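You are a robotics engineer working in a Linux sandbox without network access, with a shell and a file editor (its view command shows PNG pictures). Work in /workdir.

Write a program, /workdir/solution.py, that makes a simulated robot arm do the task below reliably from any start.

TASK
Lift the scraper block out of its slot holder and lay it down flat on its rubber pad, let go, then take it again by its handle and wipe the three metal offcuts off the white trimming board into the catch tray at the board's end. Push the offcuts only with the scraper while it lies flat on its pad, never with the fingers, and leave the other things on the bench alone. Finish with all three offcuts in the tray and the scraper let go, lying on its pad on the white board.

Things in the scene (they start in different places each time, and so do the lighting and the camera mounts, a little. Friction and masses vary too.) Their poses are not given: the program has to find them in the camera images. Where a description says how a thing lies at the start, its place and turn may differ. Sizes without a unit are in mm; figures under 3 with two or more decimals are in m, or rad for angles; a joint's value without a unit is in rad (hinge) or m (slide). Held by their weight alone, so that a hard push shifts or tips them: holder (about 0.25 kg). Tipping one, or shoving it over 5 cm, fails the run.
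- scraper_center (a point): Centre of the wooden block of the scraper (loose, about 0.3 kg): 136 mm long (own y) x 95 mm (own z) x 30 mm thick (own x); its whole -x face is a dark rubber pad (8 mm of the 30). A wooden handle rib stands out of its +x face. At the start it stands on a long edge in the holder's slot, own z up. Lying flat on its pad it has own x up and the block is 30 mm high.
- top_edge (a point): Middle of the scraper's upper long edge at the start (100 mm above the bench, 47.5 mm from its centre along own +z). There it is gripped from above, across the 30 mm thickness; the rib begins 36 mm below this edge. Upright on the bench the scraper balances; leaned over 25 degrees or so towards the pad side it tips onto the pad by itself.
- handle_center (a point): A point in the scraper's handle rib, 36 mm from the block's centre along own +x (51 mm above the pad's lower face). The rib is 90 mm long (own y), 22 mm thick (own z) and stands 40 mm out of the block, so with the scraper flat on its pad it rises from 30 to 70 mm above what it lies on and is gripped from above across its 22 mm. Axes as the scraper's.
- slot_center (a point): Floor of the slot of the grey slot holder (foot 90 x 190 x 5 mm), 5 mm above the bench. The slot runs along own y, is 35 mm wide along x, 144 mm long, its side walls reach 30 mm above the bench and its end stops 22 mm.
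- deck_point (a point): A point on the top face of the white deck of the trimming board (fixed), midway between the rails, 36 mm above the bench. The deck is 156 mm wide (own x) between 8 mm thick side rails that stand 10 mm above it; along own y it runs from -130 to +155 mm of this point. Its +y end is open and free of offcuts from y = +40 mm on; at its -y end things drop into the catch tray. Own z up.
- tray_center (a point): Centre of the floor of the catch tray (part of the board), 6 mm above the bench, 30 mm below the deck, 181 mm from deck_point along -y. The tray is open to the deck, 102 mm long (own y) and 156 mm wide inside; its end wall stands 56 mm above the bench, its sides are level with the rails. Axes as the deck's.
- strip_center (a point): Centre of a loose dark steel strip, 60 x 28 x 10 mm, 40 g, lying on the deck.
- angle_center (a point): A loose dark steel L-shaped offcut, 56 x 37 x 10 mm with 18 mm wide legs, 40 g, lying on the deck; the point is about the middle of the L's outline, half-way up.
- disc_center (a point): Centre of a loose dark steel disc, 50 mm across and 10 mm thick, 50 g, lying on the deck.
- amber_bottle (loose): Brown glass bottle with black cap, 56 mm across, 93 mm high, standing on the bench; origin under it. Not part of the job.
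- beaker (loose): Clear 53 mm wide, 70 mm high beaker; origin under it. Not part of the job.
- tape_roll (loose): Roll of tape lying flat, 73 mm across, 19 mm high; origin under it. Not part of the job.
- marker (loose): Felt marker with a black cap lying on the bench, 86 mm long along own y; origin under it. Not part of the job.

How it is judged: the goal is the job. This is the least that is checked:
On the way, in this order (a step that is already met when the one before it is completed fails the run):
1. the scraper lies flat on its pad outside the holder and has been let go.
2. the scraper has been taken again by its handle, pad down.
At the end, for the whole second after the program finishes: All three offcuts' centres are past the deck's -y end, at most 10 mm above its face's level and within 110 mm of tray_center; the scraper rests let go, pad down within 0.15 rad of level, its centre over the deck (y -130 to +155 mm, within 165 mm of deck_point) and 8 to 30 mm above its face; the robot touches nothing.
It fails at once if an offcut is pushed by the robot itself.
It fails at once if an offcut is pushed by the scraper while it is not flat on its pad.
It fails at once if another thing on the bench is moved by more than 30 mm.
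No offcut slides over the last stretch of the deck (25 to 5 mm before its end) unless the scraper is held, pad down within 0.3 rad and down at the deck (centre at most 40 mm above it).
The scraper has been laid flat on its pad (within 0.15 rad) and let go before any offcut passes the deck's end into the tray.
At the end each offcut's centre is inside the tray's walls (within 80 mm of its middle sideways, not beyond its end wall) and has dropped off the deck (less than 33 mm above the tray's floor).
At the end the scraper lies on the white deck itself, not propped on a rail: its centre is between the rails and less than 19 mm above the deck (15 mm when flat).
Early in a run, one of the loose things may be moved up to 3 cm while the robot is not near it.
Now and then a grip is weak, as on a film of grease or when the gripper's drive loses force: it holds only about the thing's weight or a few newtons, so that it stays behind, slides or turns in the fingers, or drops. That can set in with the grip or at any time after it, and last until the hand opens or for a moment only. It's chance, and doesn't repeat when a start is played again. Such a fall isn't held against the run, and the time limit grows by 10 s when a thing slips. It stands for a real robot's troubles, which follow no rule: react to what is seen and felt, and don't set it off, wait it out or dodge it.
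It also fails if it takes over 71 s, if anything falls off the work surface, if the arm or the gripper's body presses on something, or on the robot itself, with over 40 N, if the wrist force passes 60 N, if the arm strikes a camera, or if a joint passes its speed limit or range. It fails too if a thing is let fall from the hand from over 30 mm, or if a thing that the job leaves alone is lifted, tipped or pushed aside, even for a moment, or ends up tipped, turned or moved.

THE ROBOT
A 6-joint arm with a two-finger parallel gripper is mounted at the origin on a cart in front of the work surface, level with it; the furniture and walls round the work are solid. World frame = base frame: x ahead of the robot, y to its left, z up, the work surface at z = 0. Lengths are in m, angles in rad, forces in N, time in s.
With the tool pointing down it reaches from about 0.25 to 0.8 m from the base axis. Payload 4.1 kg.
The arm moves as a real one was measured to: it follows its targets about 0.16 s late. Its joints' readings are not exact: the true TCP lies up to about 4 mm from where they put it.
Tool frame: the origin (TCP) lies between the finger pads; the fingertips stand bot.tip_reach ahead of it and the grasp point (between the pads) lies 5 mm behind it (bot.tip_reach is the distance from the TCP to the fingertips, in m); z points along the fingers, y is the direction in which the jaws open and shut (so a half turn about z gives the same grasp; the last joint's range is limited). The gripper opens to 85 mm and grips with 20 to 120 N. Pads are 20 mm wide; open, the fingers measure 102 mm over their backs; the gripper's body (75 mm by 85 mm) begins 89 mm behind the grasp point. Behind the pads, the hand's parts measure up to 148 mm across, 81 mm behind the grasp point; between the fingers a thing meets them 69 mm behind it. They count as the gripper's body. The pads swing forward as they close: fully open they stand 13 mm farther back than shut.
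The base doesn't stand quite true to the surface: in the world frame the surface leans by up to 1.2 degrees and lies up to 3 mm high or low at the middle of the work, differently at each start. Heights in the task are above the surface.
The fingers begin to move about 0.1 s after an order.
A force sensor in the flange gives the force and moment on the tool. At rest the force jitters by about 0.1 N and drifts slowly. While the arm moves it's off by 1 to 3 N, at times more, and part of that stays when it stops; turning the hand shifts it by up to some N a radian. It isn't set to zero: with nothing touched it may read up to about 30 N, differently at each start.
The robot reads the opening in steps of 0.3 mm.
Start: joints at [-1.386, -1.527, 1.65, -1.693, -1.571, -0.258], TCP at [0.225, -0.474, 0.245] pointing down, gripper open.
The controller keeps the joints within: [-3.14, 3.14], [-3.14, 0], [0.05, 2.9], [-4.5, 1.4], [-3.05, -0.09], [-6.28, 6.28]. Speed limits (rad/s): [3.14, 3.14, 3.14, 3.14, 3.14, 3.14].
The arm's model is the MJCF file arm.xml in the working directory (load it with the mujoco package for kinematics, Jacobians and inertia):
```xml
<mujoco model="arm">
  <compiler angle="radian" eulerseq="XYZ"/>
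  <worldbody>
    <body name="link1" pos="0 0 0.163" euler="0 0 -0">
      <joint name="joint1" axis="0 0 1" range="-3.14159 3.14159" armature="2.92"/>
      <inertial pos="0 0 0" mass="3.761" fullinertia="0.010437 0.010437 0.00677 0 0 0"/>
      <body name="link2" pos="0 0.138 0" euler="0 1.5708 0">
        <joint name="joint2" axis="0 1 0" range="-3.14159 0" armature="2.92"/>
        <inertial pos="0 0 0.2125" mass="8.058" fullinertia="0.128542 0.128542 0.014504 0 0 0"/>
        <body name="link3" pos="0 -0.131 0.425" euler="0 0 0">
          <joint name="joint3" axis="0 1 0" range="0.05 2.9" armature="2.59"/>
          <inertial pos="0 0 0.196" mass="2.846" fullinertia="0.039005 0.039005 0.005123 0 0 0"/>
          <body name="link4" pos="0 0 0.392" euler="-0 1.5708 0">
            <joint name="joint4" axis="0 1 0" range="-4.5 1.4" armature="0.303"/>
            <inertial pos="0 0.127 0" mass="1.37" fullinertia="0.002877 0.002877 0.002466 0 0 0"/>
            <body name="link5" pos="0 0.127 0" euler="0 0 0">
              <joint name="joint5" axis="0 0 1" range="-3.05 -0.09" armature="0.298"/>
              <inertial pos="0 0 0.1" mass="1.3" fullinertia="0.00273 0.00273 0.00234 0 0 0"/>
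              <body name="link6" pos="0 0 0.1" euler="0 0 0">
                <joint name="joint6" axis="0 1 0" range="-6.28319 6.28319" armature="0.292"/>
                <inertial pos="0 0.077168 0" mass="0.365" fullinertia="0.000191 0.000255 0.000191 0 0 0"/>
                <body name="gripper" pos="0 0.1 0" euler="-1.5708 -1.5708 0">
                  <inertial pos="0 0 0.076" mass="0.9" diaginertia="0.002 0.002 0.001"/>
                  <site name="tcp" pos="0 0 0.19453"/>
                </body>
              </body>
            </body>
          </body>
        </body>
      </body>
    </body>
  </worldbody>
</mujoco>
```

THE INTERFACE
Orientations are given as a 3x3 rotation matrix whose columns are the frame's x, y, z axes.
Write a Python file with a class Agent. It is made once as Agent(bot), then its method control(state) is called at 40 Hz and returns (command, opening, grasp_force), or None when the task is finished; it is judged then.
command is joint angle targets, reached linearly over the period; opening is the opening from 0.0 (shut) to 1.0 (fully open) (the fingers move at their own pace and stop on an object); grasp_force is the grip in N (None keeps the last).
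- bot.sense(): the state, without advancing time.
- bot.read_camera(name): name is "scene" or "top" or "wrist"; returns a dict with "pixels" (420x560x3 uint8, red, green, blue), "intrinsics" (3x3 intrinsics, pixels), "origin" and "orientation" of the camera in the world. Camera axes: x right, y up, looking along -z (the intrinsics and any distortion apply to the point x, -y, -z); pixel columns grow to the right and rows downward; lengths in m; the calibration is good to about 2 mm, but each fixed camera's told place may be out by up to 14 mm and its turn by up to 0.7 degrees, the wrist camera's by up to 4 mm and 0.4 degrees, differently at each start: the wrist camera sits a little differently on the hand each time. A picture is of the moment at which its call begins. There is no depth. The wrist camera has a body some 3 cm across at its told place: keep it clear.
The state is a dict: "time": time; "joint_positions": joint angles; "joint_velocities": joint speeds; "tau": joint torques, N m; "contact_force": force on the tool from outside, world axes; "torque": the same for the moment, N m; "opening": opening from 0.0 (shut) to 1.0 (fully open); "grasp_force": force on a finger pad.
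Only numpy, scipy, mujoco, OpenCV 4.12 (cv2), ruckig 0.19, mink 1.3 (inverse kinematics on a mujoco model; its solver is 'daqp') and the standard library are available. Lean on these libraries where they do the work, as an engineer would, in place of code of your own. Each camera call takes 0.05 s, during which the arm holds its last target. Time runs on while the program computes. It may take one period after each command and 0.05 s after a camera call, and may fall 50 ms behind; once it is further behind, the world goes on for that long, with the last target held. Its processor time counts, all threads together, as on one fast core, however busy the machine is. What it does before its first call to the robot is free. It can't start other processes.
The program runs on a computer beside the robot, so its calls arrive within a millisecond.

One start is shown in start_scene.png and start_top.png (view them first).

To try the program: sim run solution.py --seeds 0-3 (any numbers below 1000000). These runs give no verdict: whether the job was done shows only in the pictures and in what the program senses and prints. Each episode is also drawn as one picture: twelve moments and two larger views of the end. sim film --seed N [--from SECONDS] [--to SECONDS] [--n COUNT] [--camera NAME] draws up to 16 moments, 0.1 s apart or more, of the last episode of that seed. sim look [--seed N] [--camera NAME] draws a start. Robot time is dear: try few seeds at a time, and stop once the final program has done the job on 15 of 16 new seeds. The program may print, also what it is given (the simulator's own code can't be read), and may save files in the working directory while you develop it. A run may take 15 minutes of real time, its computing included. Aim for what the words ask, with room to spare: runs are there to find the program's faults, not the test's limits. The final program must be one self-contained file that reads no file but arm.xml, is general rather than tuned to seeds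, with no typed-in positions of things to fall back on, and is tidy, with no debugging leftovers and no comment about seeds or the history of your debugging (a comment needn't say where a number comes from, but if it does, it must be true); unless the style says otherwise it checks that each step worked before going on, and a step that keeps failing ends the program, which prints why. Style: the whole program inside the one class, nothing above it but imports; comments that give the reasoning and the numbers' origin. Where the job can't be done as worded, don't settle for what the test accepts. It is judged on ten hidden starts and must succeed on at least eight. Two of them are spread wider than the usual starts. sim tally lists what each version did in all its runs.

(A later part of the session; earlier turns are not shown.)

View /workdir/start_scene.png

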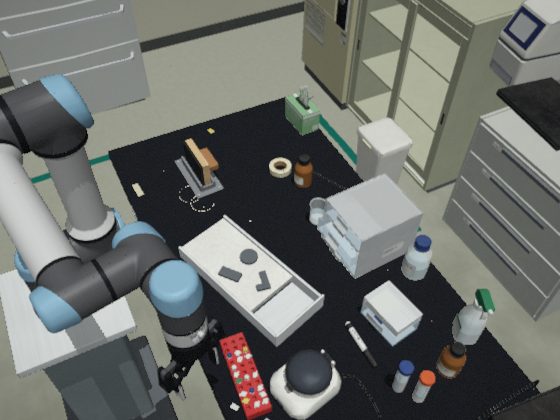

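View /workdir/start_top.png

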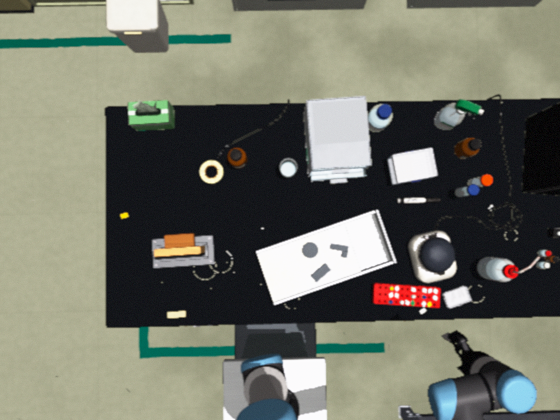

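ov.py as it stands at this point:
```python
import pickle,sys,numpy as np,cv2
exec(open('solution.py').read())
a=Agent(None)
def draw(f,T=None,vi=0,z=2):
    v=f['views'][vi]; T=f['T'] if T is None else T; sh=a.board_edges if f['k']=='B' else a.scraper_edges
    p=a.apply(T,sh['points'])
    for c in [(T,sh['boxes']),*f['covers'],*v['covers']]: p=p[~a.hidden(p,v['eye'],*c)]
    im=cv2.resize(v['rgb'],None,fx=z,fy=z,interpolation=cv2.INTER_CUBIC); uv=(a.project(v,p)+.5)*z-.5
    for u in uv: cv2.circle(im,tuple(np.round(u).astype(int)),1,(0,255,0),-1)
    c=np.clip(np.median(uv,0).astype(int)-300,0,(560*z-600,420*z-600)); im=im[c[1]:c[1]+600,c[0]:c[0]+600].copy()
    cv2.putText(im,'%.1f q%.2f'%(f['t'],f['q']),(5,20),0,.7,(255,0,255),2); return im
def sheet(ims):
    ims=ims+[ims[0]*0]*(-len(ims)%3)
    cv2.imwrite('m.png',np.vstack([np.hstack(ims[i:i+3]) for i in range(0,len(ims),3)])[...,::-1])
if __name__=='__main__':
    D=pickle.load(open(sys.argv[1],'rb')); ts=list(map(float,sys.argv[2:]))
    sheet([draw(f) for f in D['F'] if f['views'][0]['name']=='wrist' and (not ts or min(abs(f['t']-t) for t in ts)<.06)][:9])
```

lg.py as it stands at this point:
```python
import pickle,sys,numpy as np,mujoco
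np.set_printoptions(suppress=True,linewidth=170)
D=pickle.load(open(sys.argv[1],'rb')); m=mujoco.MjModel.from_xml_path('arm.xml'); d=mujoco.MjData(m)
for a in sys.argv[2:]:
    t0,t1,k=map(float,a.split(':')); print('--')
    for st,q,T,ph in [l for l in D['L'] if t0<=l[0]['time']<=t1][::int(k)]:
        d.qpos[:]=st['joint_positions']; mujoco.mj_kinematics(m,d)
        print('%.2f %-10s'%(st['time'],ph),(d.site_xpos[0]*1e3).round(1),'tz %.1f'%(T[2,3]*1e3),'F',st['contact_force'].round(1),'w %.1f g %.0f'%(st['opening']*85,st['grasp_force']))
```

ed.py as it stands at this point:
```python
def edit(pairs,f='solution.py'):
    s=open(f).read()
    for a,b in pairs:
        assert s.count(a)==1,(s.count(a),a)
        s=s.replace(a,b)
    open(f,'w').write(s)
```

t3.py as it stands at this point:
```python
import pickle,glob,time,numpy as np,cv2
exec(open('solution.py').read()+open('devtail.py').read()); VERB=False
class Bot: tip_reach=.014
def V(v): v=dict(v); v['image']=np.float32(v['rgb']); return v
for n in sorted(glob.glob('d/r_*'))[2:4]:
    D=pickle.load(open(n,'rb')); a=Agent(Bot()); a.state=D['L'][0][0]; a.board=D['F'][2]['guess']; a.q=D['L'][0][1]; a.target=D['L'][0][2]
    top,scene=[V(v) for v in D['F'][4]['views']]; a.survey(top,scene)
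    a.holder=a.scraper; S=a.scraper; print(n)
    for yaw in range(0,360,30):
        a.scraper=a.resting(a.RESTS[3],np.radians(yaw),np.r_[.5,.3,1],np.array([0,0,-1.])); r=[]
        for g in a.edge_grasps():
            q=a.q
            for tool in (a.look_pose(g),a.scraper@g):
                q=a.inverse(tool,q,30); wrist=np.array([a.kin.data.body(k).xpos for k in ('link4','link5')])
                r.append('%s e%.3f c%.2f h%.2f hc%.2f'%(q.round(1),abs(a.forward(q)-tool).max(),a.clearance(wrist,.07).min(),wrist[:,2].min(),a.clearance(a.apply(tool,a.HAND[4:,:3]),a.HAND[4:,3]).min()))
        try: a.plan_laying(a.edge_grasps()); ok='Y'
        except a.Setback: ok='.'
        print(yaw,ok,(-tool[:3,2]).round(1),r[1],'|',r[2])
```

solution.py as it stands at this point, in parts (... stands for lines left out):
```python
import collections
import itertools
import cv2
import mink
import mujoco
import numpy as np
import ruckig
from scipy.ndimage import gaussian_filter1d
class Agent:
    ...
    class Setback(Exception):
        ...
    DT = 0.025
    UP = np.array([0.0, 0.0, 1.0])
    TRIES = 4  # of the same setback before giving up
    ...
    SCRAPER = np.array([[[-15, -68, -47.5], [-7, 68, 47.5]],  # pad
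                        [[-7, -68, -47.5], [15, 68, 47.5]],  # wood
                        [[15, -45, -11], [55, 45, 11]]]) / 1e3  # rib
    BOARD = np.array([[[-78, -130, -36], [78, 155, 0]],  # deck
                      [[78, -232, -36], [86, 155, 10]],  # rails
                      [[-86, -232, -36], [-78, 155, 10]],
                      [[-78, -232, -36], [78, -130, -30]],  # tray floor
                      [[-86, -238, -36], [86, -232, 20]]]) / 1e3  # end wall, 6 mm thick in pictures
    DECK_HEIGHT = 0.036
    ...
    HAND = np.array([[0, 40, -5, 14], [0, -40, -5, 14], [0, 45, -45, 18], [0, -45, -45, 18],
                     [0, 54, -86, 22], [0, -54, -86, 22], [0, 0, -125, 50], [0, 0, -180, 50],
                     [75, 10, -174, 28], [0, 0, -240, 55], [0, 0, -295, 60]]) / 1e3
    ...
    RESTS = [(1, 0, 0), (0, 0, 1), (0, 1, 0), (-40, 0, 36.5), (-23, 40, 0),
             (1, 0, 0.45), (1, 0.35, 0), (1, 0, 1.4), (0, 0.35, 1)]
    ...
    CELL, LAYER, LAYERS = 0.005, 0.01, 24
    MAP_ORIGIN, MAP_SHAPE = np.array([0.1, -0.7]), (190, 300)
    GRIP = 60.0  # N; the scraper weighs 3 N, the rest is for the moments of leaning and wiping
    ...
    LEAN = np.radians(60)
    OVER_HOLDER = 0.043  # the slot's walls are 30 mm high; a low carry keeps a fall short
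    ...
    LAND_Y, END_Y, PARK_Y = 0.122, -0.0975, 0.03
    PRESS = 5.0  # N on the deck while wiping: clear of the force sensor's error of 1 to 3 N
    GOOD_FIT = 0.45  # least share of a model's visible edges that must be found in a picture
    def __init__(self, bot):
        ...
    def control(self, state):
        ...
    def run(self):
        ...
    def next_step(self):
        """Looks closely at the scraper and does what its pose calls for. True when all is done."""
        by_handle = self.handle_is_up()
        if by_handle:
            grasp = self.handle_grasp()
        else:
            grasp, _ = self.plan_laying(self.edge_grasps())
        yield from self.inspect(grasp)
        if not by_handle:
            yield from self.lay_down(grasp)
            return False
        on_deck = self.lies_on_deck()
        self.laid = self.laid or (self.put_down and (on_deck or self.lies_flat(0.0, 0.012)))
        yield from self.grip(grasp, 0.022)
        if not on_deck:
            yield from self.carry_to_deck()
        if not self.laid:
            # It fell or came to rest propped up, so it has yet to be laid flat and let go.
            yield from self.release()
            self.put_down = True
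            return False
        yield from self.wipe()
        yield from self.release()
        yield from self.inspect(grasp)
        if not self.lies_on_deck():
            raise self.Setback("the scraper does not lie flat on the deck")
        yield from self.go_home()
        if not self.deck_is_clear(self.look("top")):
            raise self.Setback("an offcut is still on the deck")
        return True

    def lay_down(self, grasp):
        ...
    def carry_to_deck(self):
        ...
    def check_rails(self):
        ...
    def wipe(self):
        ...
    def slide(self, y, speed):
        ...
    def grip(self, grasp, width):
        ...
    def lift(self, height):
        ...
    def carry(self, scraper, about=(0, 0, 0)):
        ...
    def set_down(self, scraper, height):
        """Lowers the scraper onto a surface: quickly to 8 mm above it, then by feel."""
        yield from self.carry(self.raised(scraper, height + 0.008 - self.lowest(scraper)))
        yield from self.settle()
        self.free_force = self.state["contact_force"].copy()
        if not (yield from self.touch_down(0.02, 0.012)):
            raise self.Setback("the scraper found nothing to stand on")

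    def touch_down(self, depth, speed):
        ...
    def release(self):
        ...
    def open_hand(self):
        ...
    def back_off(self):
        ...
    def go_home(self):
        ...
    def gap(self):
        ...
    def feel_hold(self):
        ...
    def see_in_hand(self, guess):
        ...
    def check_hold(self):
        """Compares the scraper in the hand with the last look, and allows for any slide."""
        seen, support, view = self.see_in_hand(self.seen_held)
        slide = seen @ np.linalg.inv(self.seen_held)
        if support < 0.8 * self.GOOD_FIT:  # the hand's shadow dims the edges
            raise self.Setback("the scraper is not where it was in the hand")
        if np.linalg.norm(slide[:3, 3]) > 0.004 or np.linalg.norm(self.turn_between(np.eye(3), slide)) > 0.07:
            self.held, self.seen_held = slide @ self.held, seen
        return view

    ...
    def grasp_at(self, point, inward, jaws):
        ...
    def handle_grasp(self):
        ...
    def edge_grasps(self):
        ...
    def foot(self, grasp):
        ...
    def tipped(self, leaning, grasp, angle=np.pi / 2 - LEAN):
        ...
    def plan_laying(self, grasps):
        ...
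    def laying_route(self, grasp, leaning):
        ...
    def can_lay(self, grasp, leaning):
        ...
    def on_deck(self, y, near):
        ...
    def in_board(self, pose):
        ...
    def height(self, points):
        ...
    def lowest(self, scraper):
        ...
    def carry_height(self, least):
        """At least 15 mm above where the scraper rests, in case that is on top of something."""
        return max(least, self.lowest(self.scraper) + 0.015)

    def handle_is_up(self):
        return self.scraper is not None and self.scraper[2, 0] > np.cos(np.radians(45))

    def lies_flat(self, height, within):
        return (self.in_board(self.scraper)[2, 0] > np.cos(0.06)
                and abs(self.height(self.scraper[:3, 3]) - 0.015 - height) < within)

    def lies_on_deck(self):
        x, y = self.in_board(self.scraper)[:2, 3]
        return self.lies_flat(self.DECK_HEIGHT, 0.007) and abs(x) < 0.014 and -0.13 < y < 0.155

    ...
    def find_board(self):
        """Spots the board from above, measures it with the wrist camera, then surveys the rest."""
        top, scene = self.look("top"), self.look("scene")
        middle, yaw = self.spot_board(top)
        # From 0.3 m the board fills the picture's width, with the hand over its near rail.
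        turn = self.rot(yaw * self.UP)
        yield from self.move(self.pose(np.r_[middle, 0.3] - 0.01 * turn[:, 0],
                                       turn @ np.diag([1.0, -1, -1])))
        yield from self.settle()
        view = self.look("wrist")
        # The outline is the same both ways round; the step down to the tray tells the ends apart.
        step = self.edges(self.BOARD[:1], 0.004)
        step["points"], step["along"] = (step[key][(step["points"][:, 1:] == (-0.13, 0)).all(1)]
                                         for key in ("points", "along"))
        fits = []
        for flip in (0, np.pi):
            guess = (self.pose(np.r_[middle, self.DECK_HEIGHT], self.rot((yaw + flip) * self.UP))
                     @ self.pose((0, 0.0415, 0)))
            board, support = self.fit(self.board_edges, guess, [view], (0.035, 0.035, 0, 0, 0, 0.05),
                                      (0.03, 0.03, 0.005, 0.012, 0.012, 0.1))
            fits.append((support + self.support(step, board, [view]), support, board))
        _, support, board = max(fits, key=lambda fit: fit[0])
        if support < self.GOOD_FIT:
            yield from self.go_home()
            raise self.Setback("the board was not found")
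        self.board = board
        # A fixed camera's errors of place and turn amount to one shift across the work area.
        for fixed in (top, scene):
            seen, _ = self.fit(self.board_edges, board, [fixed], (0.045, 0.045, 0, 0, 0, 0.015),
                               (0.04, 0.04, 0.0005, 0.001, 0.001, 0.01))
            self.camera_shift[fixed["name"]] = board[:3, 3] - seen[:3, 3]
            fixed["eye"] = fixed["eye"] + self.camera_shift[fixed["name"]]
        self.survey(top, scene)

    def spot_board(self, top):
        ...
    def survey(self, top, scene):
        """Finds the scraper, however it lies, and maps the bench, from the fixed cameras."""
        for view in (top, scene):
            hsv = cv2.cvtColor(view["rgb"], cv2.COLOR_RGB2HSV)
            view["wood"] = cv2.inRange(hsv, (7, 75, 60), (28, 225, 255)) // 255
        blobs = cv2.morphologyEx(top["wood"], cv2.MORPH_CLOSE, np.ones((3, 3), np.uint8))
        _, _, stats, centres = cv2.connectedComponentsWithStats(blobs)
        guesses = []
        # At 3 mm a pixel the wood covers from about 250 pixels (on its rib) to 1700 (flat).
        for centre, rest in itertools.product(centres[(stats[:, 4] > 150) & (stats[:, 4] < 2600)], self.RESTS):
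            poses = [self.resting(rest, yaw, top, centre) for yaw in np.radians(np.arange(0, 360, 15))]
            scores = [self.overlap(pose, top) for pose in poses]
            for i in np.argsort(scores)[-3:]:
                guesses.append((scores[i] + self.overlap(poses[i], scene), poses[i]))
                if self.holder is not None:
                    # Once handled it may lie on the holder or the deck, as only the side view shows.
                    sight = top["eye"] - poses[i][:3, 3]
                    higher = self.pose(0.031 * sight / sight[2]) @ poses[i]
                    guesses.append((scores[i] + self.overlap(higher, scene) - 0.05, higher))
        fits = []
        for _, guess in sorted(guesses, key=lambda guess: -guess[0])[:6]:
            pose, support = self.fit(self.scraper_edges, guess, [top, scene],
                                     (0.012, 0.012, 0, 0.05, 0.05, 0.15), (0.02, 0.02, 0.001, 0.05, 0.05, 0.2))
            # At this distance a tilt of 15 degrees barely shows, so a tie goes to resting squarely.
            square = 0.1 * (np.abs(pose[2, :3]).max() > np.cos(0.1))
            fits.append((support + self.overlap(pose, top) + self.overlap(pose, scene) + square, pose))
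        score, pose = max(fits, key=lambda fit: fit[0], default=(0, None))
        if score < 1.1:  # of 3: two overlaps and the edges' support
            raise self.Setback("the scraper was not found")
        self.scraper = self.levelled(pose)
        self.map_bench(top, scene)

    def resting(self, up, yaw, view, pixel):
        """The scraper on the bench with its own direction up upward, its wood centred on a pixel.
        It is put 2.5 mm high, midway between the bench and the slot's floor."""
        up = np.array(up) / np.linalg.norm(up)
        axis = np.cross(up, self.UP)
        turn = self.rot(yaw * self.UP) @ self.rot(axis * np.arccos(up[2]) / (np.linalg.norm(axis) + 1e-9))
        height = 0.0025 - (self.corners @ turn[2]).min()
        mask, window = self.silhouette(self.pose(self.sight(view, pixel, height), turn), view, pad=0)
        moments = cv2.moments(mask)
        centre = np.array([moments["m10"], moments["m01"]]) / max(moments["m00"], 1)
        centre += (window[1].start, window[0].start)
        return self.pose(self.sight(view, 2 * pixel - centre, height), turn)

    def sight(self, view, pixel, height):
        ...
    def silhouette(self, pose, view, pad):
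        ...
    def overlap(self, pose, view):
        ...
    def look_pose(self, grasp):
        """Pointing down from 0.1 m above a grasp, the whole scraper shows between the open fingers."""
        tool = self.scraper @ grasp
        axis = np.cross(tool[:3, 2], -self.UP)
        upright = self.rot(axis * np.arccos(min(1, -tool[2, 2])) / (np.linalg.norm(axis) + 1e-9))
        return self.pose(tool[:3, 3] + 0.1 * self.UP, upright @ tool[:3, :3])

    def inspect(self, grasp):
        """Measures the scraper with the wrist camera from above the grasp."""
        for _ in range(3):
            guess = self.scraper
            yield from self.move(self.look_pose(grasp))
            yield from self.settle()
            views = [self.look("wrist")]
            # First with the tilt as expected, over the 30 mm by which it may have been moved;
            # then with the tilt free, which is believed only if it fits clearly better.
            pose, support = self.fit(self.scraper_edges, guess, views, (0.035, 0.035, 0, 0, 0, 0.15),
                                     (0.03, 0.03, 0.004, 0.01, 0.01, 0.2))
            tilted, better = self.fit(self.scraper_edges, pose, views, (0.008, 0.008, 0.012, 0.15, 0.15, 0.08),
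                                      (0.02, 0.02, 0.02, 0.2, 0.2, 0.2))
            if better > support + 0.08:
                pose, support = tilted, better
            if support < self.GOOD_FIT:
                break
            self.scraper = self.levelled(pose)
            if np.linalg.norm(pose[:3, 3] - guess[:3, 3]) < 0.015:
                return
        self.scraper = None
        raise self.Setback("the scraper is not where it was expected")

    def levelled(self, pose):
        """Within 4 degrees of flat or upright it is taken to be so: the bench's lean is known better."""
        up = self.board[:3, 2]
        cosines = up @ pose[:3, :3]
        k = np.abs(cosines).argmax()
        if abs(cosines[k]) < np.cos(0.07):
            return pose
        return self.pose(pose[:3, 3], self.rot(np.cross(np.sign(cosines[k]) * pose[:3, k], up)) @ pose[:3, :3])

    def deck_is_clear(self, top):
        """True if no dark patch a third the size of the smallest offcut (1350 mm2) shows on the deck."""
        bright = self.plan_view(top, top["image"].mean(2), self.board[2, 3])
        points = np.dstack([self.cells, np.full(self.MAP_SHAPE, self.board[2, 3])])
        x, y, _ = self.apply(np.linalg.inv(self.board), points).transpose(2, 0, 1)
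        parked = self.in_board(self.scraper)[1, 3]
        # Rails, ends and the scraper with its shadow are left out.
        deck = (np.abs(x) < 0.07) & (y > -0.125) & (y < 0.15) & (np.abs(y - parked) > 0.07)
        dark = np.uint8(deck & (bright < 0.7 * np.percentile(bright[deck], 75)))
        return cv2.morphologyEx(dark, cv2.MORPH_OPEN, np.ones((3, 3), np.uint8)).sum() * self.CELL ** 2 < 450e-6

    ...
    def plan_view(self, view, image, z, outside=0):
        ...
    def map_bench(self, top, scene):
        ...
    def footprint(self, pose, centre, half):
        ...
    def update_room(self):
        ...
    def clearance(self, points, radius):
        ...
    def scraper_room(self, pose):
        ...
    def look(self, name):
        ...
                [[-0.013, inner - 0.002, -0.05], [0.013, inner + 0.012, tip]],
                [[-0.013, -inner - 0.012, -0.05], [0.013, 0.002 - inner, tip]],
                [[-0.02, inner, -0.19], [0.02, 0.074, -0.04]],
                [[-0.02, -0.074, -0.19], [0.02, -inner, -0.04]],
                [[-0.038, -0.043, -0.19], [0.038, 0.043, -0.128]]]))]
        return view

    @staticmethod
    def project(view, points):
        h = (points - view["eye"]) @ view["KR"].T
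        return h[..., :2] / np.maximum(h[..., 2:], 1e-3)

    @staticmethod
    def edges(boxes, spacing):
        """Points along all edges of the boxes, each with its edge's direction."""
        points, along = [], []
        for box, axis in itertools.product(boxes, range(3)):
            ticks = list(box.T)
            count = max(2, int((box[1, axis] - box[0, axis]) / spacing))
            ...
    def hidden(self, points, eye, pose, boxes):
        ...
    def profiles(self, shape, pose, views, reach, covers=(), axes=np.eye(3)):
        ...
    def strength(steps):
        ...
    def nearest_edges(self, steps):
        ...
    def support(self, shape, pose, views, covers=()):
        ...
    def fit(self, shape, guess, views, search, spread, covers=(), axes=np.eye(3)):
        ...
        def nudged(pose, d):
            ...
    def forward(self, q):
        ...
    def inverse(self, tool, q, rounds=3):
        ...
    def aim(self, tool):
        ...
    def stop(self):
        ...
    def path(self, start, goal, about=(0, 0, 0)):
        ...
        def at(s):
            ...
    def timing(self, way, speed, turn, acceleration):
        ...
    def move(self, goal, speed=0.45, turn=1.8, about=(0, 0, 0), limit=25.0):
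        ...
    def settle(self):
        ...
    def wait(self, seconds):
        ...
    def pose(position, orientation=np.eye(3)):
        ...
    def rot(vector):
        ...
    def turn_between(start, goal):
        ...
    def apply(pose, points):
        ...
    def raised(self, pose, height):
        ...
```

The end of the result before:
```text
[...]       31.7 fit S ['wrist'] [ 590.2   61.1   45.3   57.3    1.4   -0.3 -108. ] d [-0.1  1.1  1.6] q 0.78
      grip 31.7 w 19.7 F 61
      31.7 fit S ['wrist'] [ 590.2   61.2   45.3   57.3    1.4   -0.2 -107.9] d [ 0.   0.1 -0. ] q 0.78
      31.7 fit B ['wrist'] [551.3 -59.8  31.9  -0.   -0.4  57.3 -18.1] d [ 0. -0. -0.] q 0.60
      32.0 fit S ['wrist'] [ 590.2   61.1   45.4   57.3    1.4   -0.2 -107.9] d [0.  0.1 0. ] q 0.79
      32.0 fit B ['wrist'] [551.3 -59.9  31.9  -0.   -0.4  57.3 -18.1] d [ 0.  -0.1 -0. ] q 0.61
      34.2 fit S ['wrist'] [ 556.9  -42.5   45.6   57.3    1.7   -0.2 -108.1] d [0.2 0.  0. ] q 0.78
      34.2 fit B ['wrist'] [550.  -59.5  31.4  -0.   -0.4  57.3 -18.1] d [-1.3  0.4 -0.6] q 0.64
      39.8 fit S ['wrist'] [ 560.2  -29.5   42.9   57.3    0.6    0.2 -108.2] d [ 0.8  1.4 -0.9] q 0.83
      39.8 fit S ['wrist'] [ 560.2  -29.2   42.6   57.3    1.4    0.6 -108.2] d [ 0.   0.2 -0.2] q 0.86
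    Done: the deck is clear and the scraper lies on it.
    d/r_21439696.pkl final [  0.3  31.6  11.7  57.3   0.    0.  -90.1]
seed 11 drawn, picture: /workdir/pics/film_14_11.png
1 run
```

```bash
cd /workdir; python ov.py d/r_21431654.pkl 4.7 7.3 16.8 18.7 25.6 29.0; python lg.py d/r_21439696.pkl 27.1:28:2;python lg.py d/r_21431654.pkl 28.6:31.6:6
```

View /workdir/m.png

```text
--
27.11 grip       [589.4  58.6  80.7] tz 80.7 F [-6.2  6.3 -4.4] w 26.8 g 0
27.16 grip       [589.5  58.4  80.8] tz 80.7 F [-12.6   5.    9.4] w 20.0 g 49
27.21 grip       [589.5  58.5  81. ] tz 80.7 F [-8.2  5.   0.9] w 19.7 g 61
27.26 slide      [589.5  58.5  81. ] tz 80.7 F [-7.7  4.9  0.8] w 19.7 g 61
27.41 back_off   [589.5  58.5  81. ] tz 81.0 F [-5.5  5.8 -5.8] w 21.0 g 30
27.46 release    [589.5  58.5  80.8] tz 81.0 F [-5.9  5.1 -3.6] w 21.6 g 9
27.51 release    [589.4  58.5  80.8] tz 81.0 F [-5.5  5.3 -4.6] w 21.6 g 9
27.56 release    [589.4  58.5  80.8] tz 81.0 F [-5.7  5.5 -5.1] w 21.6 g 9
27.61 open_hand  [589.4  58.5  80.9] tz 81.0 F [-5.8  5.4 -5.2] w 21.6 g 9
27.66 open_hand  [589.4  58.5  80.9] tz 81.0 F [-6.   5.5 -5.4] w 21.6 g 9
27.71 open_hand  [589.5  58.5  80.9] tz 81.0 F [-5.7  6.  -4.4] w 23.9 g 0
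27.76 open_hand  [589.5  58.5  81. ] tz 81.0 F [-6.   5.9 -4.1] w 31.3 g 0
27.81 open_hand  [589.5  58.5  81. ] tz 81.0 F [-6.   5.7 -4.4] w 38.7 g 0
27.86 open_hand  [589.5  58.5  81. ] tz 81.0 F [-6.   5.8 -4.3] w 46.1 g 0
27.91 open_hand  [589.5  58.5  81. ] tz 81.0 F [-5.9  6.1 -4.3] w 53.5 g 0
27.96 open_hand  [589.5  58.5  81. ] tz 81.0 F [-6.   6.1 -4.2] w 60.9 g 0
--
28.61 carry      [451.2 272.7 108.6] tz 105.9 F [ 4.1 12.7  3.4] w 27.1 g 61
28.76 carry      [449.9 252.6 103.7] tz 101.9 F [ 2.  11.6  3.3] w 27.1 g 61
28.91 carry      [450.4 236.1 100.8] tz 101.0 F [ 3.8 11.2  4.5] w 27.1 g 61
29.11 carry      [451.2 228.9 100.6] tz 99.0 F [ 3.4 12.1  3.8] w 27.1 g 61
29.26 carry      [451.5 228.6  98.2] tz 84.8 F [ 2.8 13.2  4.9] w 27.1 g 61
29.41 carry      [452.4 229.4  86.3] tz 68.2 F [ 3.5 12.7  5.3] w 27.1 g 61
29.56 carry      [453.5 230.4  71.3] tz 63.9 F [ 3.3 13.2  3.6] w 27.1 g 61
29.71 carry      [453.8 231.   64.9] tz 63.9 F [ 2.7 12.3  3.4] w 27.1 g 61
29.86 carry      [454.  231.1  63.9] tz 63.9 F [ 2.5 12.3  4.9] w 27.1 g 61
30.01 touch_down [454.  231.1  63.7] tz 62.4 F [ 1.7 12.   6.7] w 27.1 g 61
30.16 touch_down [454.2 231.2  62.9] tz 63.2 F [-0.4 10.9 11.6] w 27.1 g 62
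30.31 open_hand  [454.2 231.2  63.1] tz 63.2 F [ 2.7 12.1  8.7] w 27.1 g 61
30.46 open_hand  [454.1 231.2  63.1] tz 63.2 F [ 3.5 13.3  5.8] w 40.3 g 1
30.61 open_hand  [454.1 231.2  63.1] tz 63.2 F [ 3.  12.9  6. ] w 62.6 g 1
30.76 open_hand  [454.1 231.2  63.1] tz 63.2 F [ 3.6 12.9  5.5] w 84.2 g 1
30.91 open_hand  [454.  231.1  63.1] tz 64.0 F [ 3.2 13.1  5.9] w 85.1 g 0
31.06 open_hand  [453.4 229.8  63.9] tz 67.4 F [ 3.3 13.6  5.6] w 85.1 g 0
31.21 open_hand  [451.2 225.   66.9] tz 72.9 F [ 3.5 13.4  4.6] w 85.1 g 0
31.36 open_hand  [447.6 216.9  72. ] tz 78.6 F [ 4.5 14.   6.4] w 85.1 g 0
31.51 open_hand  [443.7 208.3  77.5] tz 82.1 F [ 2.4 11.8  6.7] w 85.1 g 0
```

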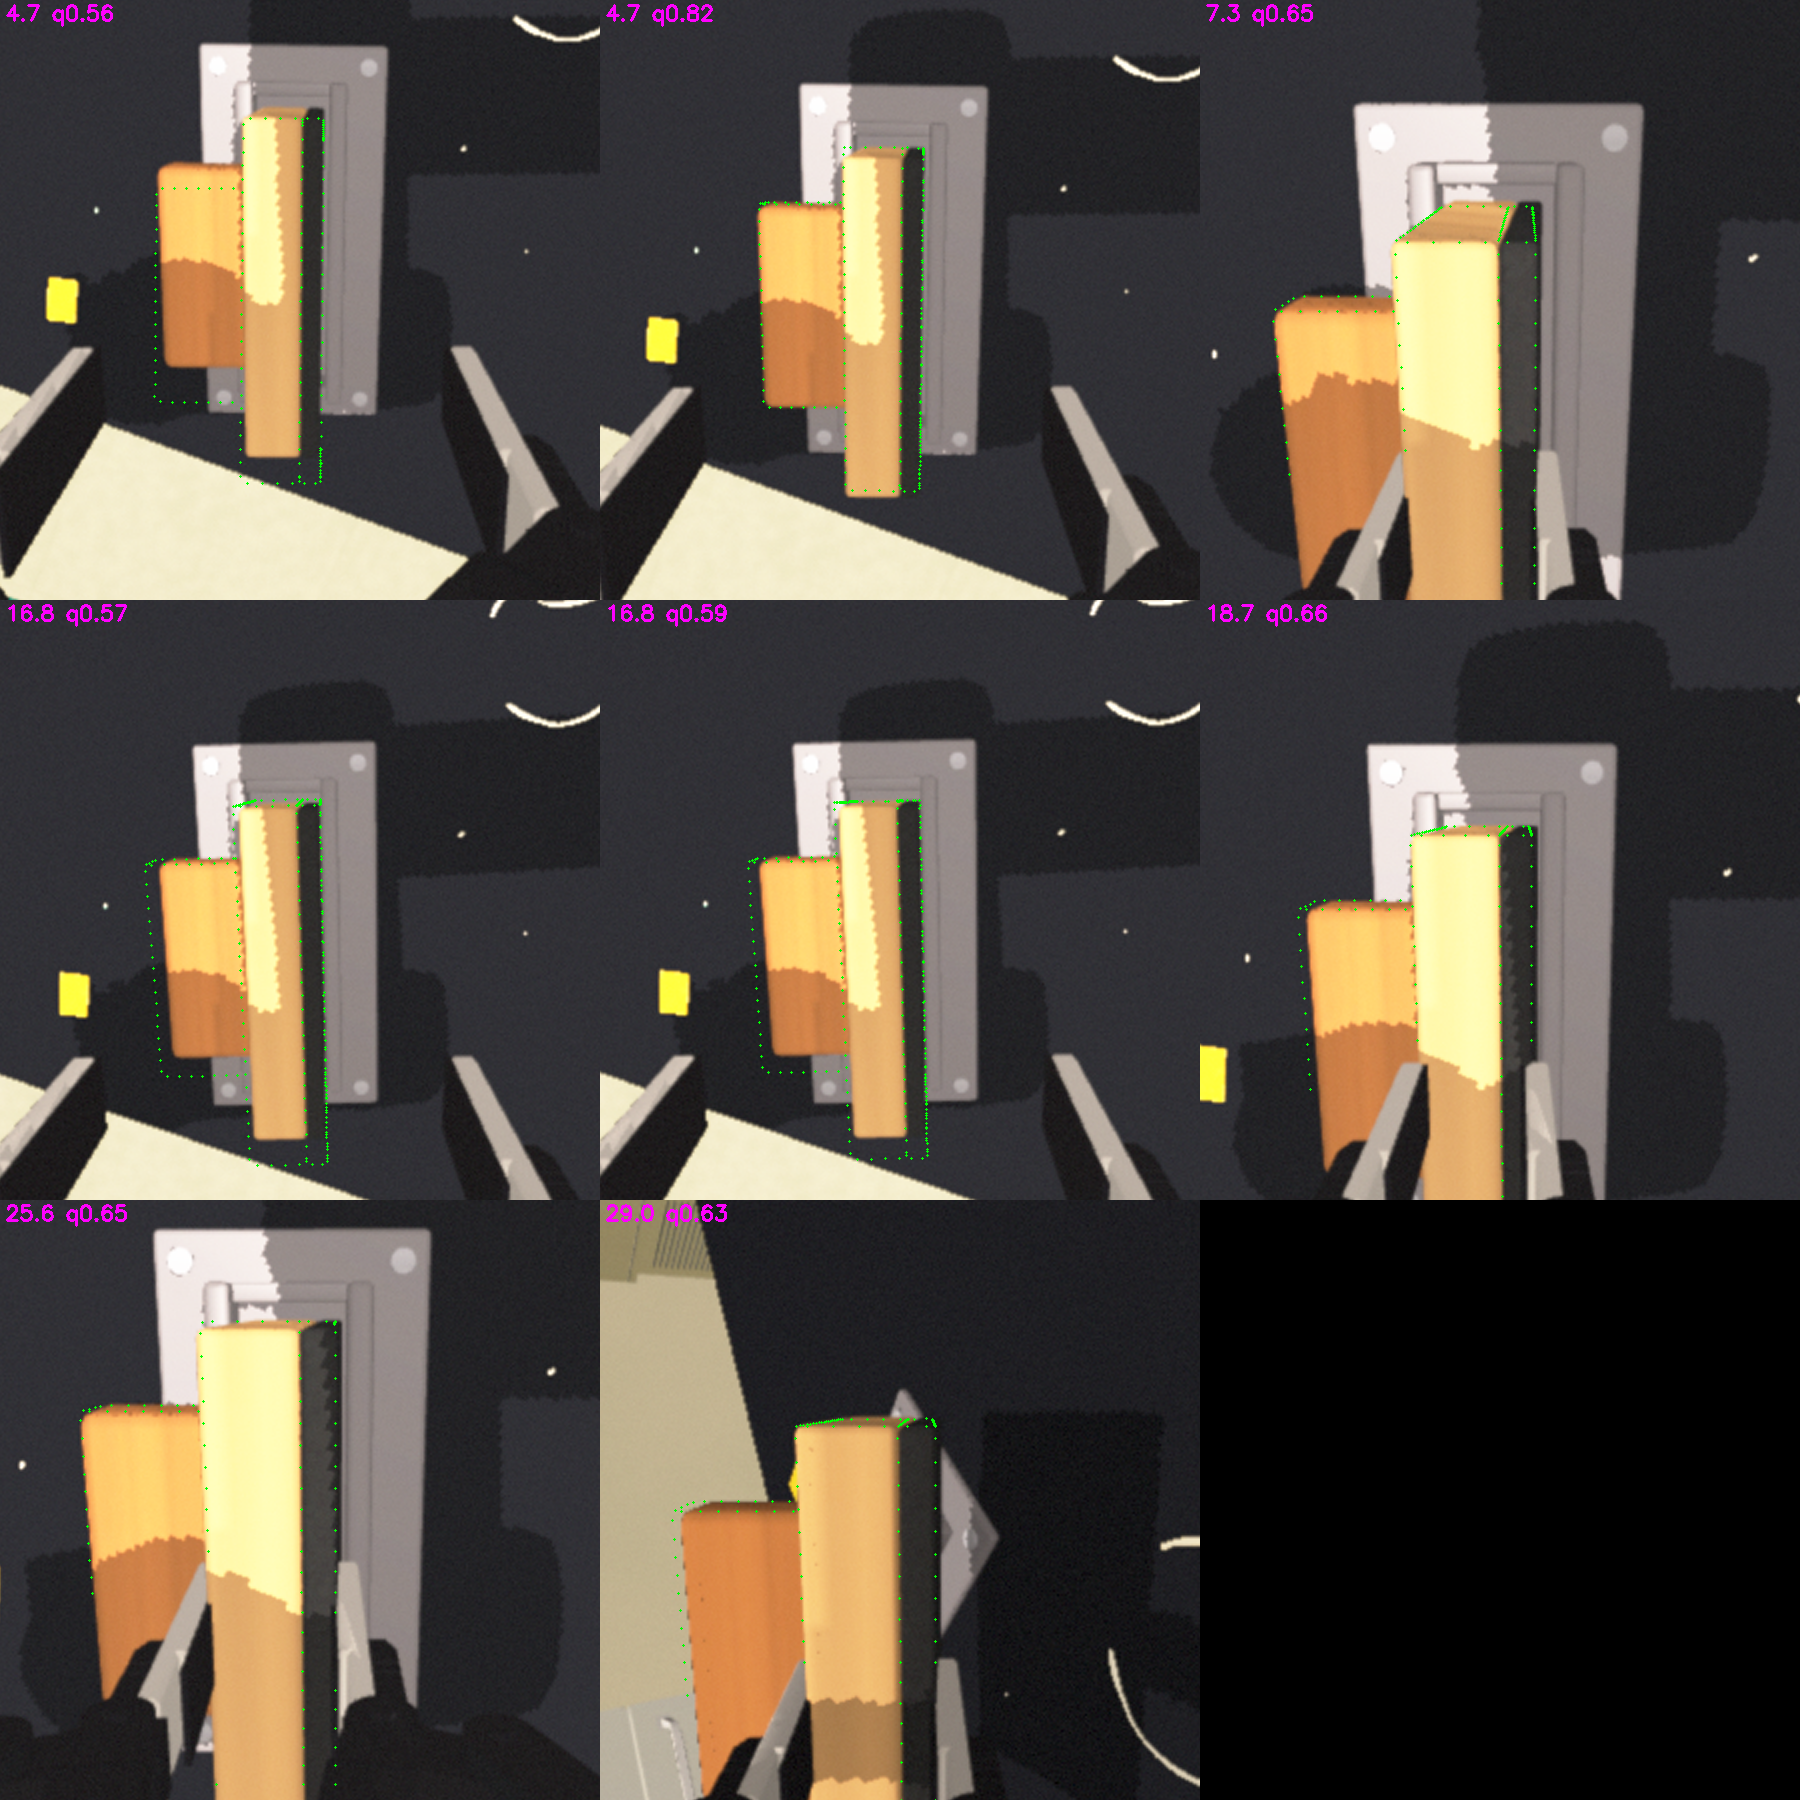

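```bash
cd /workdir; python - <<'E'
from ed import edit
s=open('solution.py').read()
a=s.index('            views = [self.look("wrist")]'); b=s.index('            if support < self.GOOD_FIT:\n                break')
a2=s.index('    def levelled('); b2=s.index('    def deck_is_clear')
edit([
(s[a:b],'''            pose, support = self.measure(guess, self.look("wrist"))
'''),
(s[a2:b2],'''    def measure(self, guess, view):
        """The scraper's pose in a wrist picture, and its support."""
        # First tilted as expected, or square on the bench as it most often rests, and anywhere
        # within the 30 mm by which it may have been moved.
        square = self.levelled(guess, 0.5)
        square = self.raised(square, 0.0025 - self.lowest(square))
        pose, support = max((self.fit(self.scraper_edges, start, [view], (0.035, 0.035, 0, 0, 0, 0.15),
                                      (0.03, 0.03, 0.004, 0.01, 0.01, 0.2)) for start in (guess, square)),
                            key=lambda fit: fit[1])
        # Then free to tilt and to move along the line of sight; believed only if clearly better.
        sight = (view["eye"] - pose[:3, 3]) / np.linalg.norm(view["eye"] - pose[:3, 3])
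        for _ in range(2):
            free, better = self.fit(self.scraper_edges, pose, [view], (0.004, 0.004, 0.03, 0.15, 0.15, 0.05),
                                    (0.02, 0.02, 0.03, 0.2, 0.2, 0.2), axes=self.swing(self.UP, sight))
            if better > support + 0.07:
                pose, support = free, better
        return pose, support

    def levelled(self, pose, within=0.07):
        """If nearly flat or upright it is taken to be so: the bench's lean is known better."""
        up = self.board[:3, 2]
        cosines = up @ pose[:3, :3]
        k = np.abs(cosines).argmax()
        if abs(cosines[k]) < np.cos(within):
            return pose
        return self.pose(pose[:3, 3], self.swing(np.sign(cosines[k]) * pose[:3, k], up) @ pose[:3, :3])

'''),
('''        axis = np.cross(tool[:3, 2], -self.UP)
        upright = self.rot(axis * np.arccos(min(1, -tool[2, 2])) / (np.linalg.norm(axis) + 1e-9))
        return self.pose(tool[:3, 3] + 0.1 * self.UP, upright @ tool[:3, :3])
''','''        return self.pose(tool[:3, 3] + 0.1 * self.UP, self.swing(tool[:3, 2], -self.UP) @ tool[:3, :3])
'''),
('''        up = np.array(up) / np.linalg.norm(up)
        axis = np.cross(up, self.UP)
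        turn = self.rot(yaw * self.UP) @ self.rot(axis * np.arccos(up[2]) / (np.linalg.norm(axis) + 1e-9))
''','''        turn = self.rot(yaw * self.UP) @ self.swing(up, self.UP)
'''),
('''    @staticmethod
    def turn_between''','''    def swing(self, start, goal):
        """The least rotation that takes one direction to another."""
        axis = np.cross(start, goal)
        sine = np.linalg.norm(axis)
        return self.rot(axis * np.arctan2(sine, np.dot(start, goal)) / (sine + 1e-12))

    @staticmethod
    def turn_between'''),
('''        sight = (view["eye"] - pose[:3, 3]) / np.linalg.norm(view["eye"] - pose[:3, 3])
''','''        axes = self.swing(self.UP, view["eye"] - pose[:3, 3])
'''),('axes=self.swing(self.UP, sight))','axes=axes)'),
('''        guesses = []
''','''        rests = [self.UP] if self.holder is None else self.RESTS  # it starts upright
        guesses = []
'''),('2600)], self.RESTS)','2600)], rests)'),
('''        if np.linalg.norm(slide[:3, 3]) > 0.004 or np.linalg.norm(self.turn_between(np.eye(3), slide)) > 0.07:
''','''        # With only one end in view the fit wanders by some mm, so the old pose must also fit worse.
        moved = np.linalg.norm(slide[:3, 3]) > 0.004 or np.linalg.norm(self.turn_between(self.seen_held, seen)) > 0.07
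        if moved and support > self.support(self.scraper_edges, view["tool"] @ self.seen_held, [view]) + 0.1:
'''),
('quickly to 8 mm above it','quickly to 10 mm above it'),('height + 0.008 - self.lowest(scraper)','height + 0.01 - self.lowest(scraper)'),
('touch_down(0.02, 0.012)','touch_down(0.024, 0.012)'),
('''        x, y = self.in_board(self.scraper)[:2, 3]
        return self.lies_flat(self.DECK_HEIGHT, 0.007) and abs(x) < 0.014 and -0.13 < y < 0.155
''','''        """Flat at the deck's height with no corner on a rail (2 mm allowed for the measurement)."""
        pose = self.in_board(self.scraper)
        return (self.lies_flat(self.DECK_HEIGHT) and -0.13 < pose[1, 3] < 0.155
                and np.abs(self.apply(pose, self.corners)[..., 0]).max() < 0.08)
'''),
('def lies_flat(self, height, within)','def lies_flat(self, height)'),('- height) < within)','- height) < 0.011)'),('lies_flat(0.0, 0.012)','lies_flat(0.0)'),
])
E
cat > t4.py <<'E'
import pickle,glob,time,numpy as np,cv2
exec(open('solution.py').read()+open('devtail.py').read()); VERB=False
class Bot: tip_reach=.014
def V(v): v=dict(v); v['image']=np.float32(v['rgb']); return v
rng=np.random.default_rng(1); E=[]
for n in sorted(glob.glob('d/r_*'))[1:]:
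    D=pickle.load(open(n,'rb')); a=Agent(Bot()); a.state=D['L'][0][0]; a.board=D['F'][2]['guess']
    for f in D['F']:
        if f['k']=='S' and f['search'][0]>.03:
            v=V(f['views'][0]); T,q=a.measure(f['guess'],v); e=[]
            for k in range(4):
                ang=rng.uniform(0,6.28); G=a.pose(T[:3,3]+[.033*np.cos(ang),.033*np.sin(ang),rng.normal()*.003],a.rot([0,0,rng.uniform(-.1,.1)])@T[:3,:3])
                T2,q2=a.measure(G,v); e.append(round(float(np.linalg.norm((T2-T)[:3,3])*1e3),1))
            print(n[-9:-4],'%.1f'%f['t'],show(T),'low %.0f q %.2f'%(a.lowest(T)*1e3,q),e)
E
OPENBLAS_NUM_THREADS=1 python t4.py
```

```text
79278 4.2 [574.5 249.2  50.8   0.5   0.9  57.3 -36.5] low 3 q 0.78 [0.8, 0.1, 0.0, 0.4]
79278 13.8 [457.1 338.6  12.4  57.3   0.6  -0.2 -40. ] low -2 q 0.89 [0.2, 0.1, 0.2, 0.1]
79278 28.6 [509.2 -79.4  45.   57.3   0.6   0.3 -85.7] low 33 q 0.73 [3.0, 16.9, 0.4, 0.7]
79657 4.3 [571.7 272.9  52.6  -0.2   0.7  57.3  -8.8] low 5 q 0.81 [0.0, 1.5, 1.4, 1.5]
79657 5.1 [572.1 272.9  51.5   0.2   0.7  57.3  -8.8] low 4 q 0.87 [0.0, 0.1, 0.0, 0.4]
79657 14.1 [441.7 367.3  18.2  57.3   0.4   0.3 -22. ] low 3 q 0.90 [0.1, 0.2, 0.1, 0.1]
79657 31.0 [545.1 -71.4  48.1  57.3  -0.2   0.7 -98. ] low 36 q 0.81 [0.2, 0.1, 0.0, 0.1]
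79708 4.2 [575.5 252.7  49.   -0.5   0.   57.3  21.4] low 2 q 0.73 [0.0, 0.2, 22.0, 0.4]
79708 13.8 [429.9 193.6  14.3  57.3   0.6   0.1  90.1] low -2 q 0.86 [0.1, 0.1, 0.1, 0.1]
79708 28.3 [551.5 -31.   51.2  57.3   0.4   0.2  74.5] low 35 q 0.80 [0.1, 0.1, 0.0, 0.1]
79845 4.2 [589.5 236.9  53.5  -0.2   0.5  57.3 -22.4] low 7 q 0.85 [0.3, 0.2, 1.7, 23.0]
79845 13.2 [472.8 337.1  17.4  57.3   0.1   0.3 -29.7] low 2 q 0.86 [0.1, 0.1, 0.0, 0.2]
79845 21.4 [472.8 336.5  17.3  57.3   0.1   0.2 -29.8] low 2 q 0.86 [0.0, 0.0, 0.1, 0.1]
79845 36.0 [ 531.6  -23.4   45.5   57.3   -0.3    0.8 -105.8] low 32 q 0.81 [0.4, 0.2, 0.3, 3.7]
81651 4.5 [427.7 393.7  60.1  -0.7   0.4  57.3  25. ] low 5 q 0.84 [0.4, 0.1, 0.9, 0.7]
81651 14.0 [551.1 215.4  21.4  57.3   0.6   0.1  42. ] low -0 q 0.89 [0.2, 0.2, 0.3, 0.2]
81651 28.4 [521.6 -67.2  57.2  57.3   0.7  -0.2  86.1] low 35 q 0.84 [0.2, 0.3, 0.1, 0.2]
03642 4.5 [478.3 367.1  57.1   0.3   0.8  57.3 -16.4] low 4 q 0.84 [24.6, 0.0, 0.4, 0.0]
07977 4.5 [564.4 269.6  50.8  -0.8  -0.2  57.3  24.4] low 4 q 0.87 [0.2, 0.0, 0.0, 0.0]
07977 16.2 [461.5 255.1  16.4  57.1   4.   -1.2 -12.4] low -5 q 0.77 [0.1, 0.2, 0.2, 0.3]
07977 24.5 [516.8  92.3  51.   57.3  -0.1  -0.2 -77.7] low 35 q 0.83 [0.0, 0.4, 0.3, 0.1]
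07977 34.5 [535.7   2.1  51.3  57.3  -0.   -0.2 -77.9] low 35 q 0.83 [2.4, 0.0, 2.4, 2.5]
12199 4.2 [545.5 225.9  48.5  -0.7  -0.2  57.3 -17.2] low -1 q 0.76 [0.0, 0.1, 0.6, 0.1]
12199 13.8 [442.1 367.1  13.7  57.3  -0.3   0.1 -17.7] low -2 q 0.89 [0.2, 0.4, 0.2, 0.3]
12199 26.6 [506.8 139.7  46.8  57.    4.4   3.8 115.3] low 22 q 0.75 [0.1, 0.1, 0.2, 0.1]
12199 40.4 [553.  -22.7  51.9  57.3  -0.2   0.5 102.2] low 34 q 0.81 [0.1, 0.1, 0.0, 0.1]
31654 4.7 [512.5 391.4  53.6  -0.1   0.4  57.3  22.5] low 3 q 0.83 [0.0, 0.4, 0.0, 0.0]
31654 5.4 [512.6 391.2  53.7  -0.    0.4  57.3  22.5] low 3 q 0.83 [24.0, 0.0, 0.1, 23.9]
31654 16.8 [513.6 393.7  54.3  -0.1   0.4  57.3  22.8] low 3 q 0.79 [0.0, 0.0, 24.0, 0.1]
31654 23.0 [512.7 393.4  53.9  -0.    0.5  57.3  22.9] low 3 q 0.84 [0.4, 0.0, 23.5, 0.1]
31654 23.7 [512.7 393.6  53.7  -0.    0.3  57.3  22.8] low 3 q 0.83 [0.7, 0.1, 0.3, 0.8]
31654 33.2 [461.2 245.9  17.9  57.3   0.5  -0.5  65.7] low -0 q 0.85 [0.2, 0.1, 0.1, 0.1]
31654 47.5 [501.2  10.8  53.4  57.3   0.4  -0.3  76.8] low 37 q 0.67 [0.1, 0.0, 0.3, 0.3]
35625 4.5 [478.2 367.1  57.3   0.2   0.8  57.3 -16.4] low 4 q 0.83 [25.3, 0.3, 0.1, 25.4]
35625 15.8 [599.2 319.1  55.9 -40.1   1.2  40.9 -28.4] low 4 q 0.55 [0.9, 1.3, 1.5, 1.1]
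35625 26.9 [656.7 289.4  22.3  57.3   0.4   0.1 -38.6] low 2 q 0.88 [0.2, 0.1, 0.1, 0.1]
35625 41.9 [573.1  51.3  54.9  57.3  -0.1   0.8 -99.7] low 37 q 0.76 [0.4, 0.2, 0.3, 0.2]
39696 4.4 [639.3 211.4  45.6   0.3  -0.2  57.3 -37.3] low 4 q 0.79 [0.6, 0.3, 0.4, 0.1]
39696 16.7 [530.6 261.    7.   57.3  -0.1  -0.5 -31.7] low -3 q 0.79 [0.5, 0.1, 0.1, 0.3]
39696 25.3 [ 589.3   58.4   43.7   57.3    0.5    0.3 -108.2] low 33 q 0.84 [0.2, 0.2, 0.2, 0.1]
39696 29.7 [ 590.1   60.1   43.4   57.3    0.5    0.3 -108.1] low 32 q 0.84 [0.1, 0.1, 1.1, 0.1]
39696 39.8 [ 560.2  -29.5   43.    57.3    0.5    0.2 -108.1] low 31 q 0.83 [0.5, 0.2, 0.2, 0.2]
```

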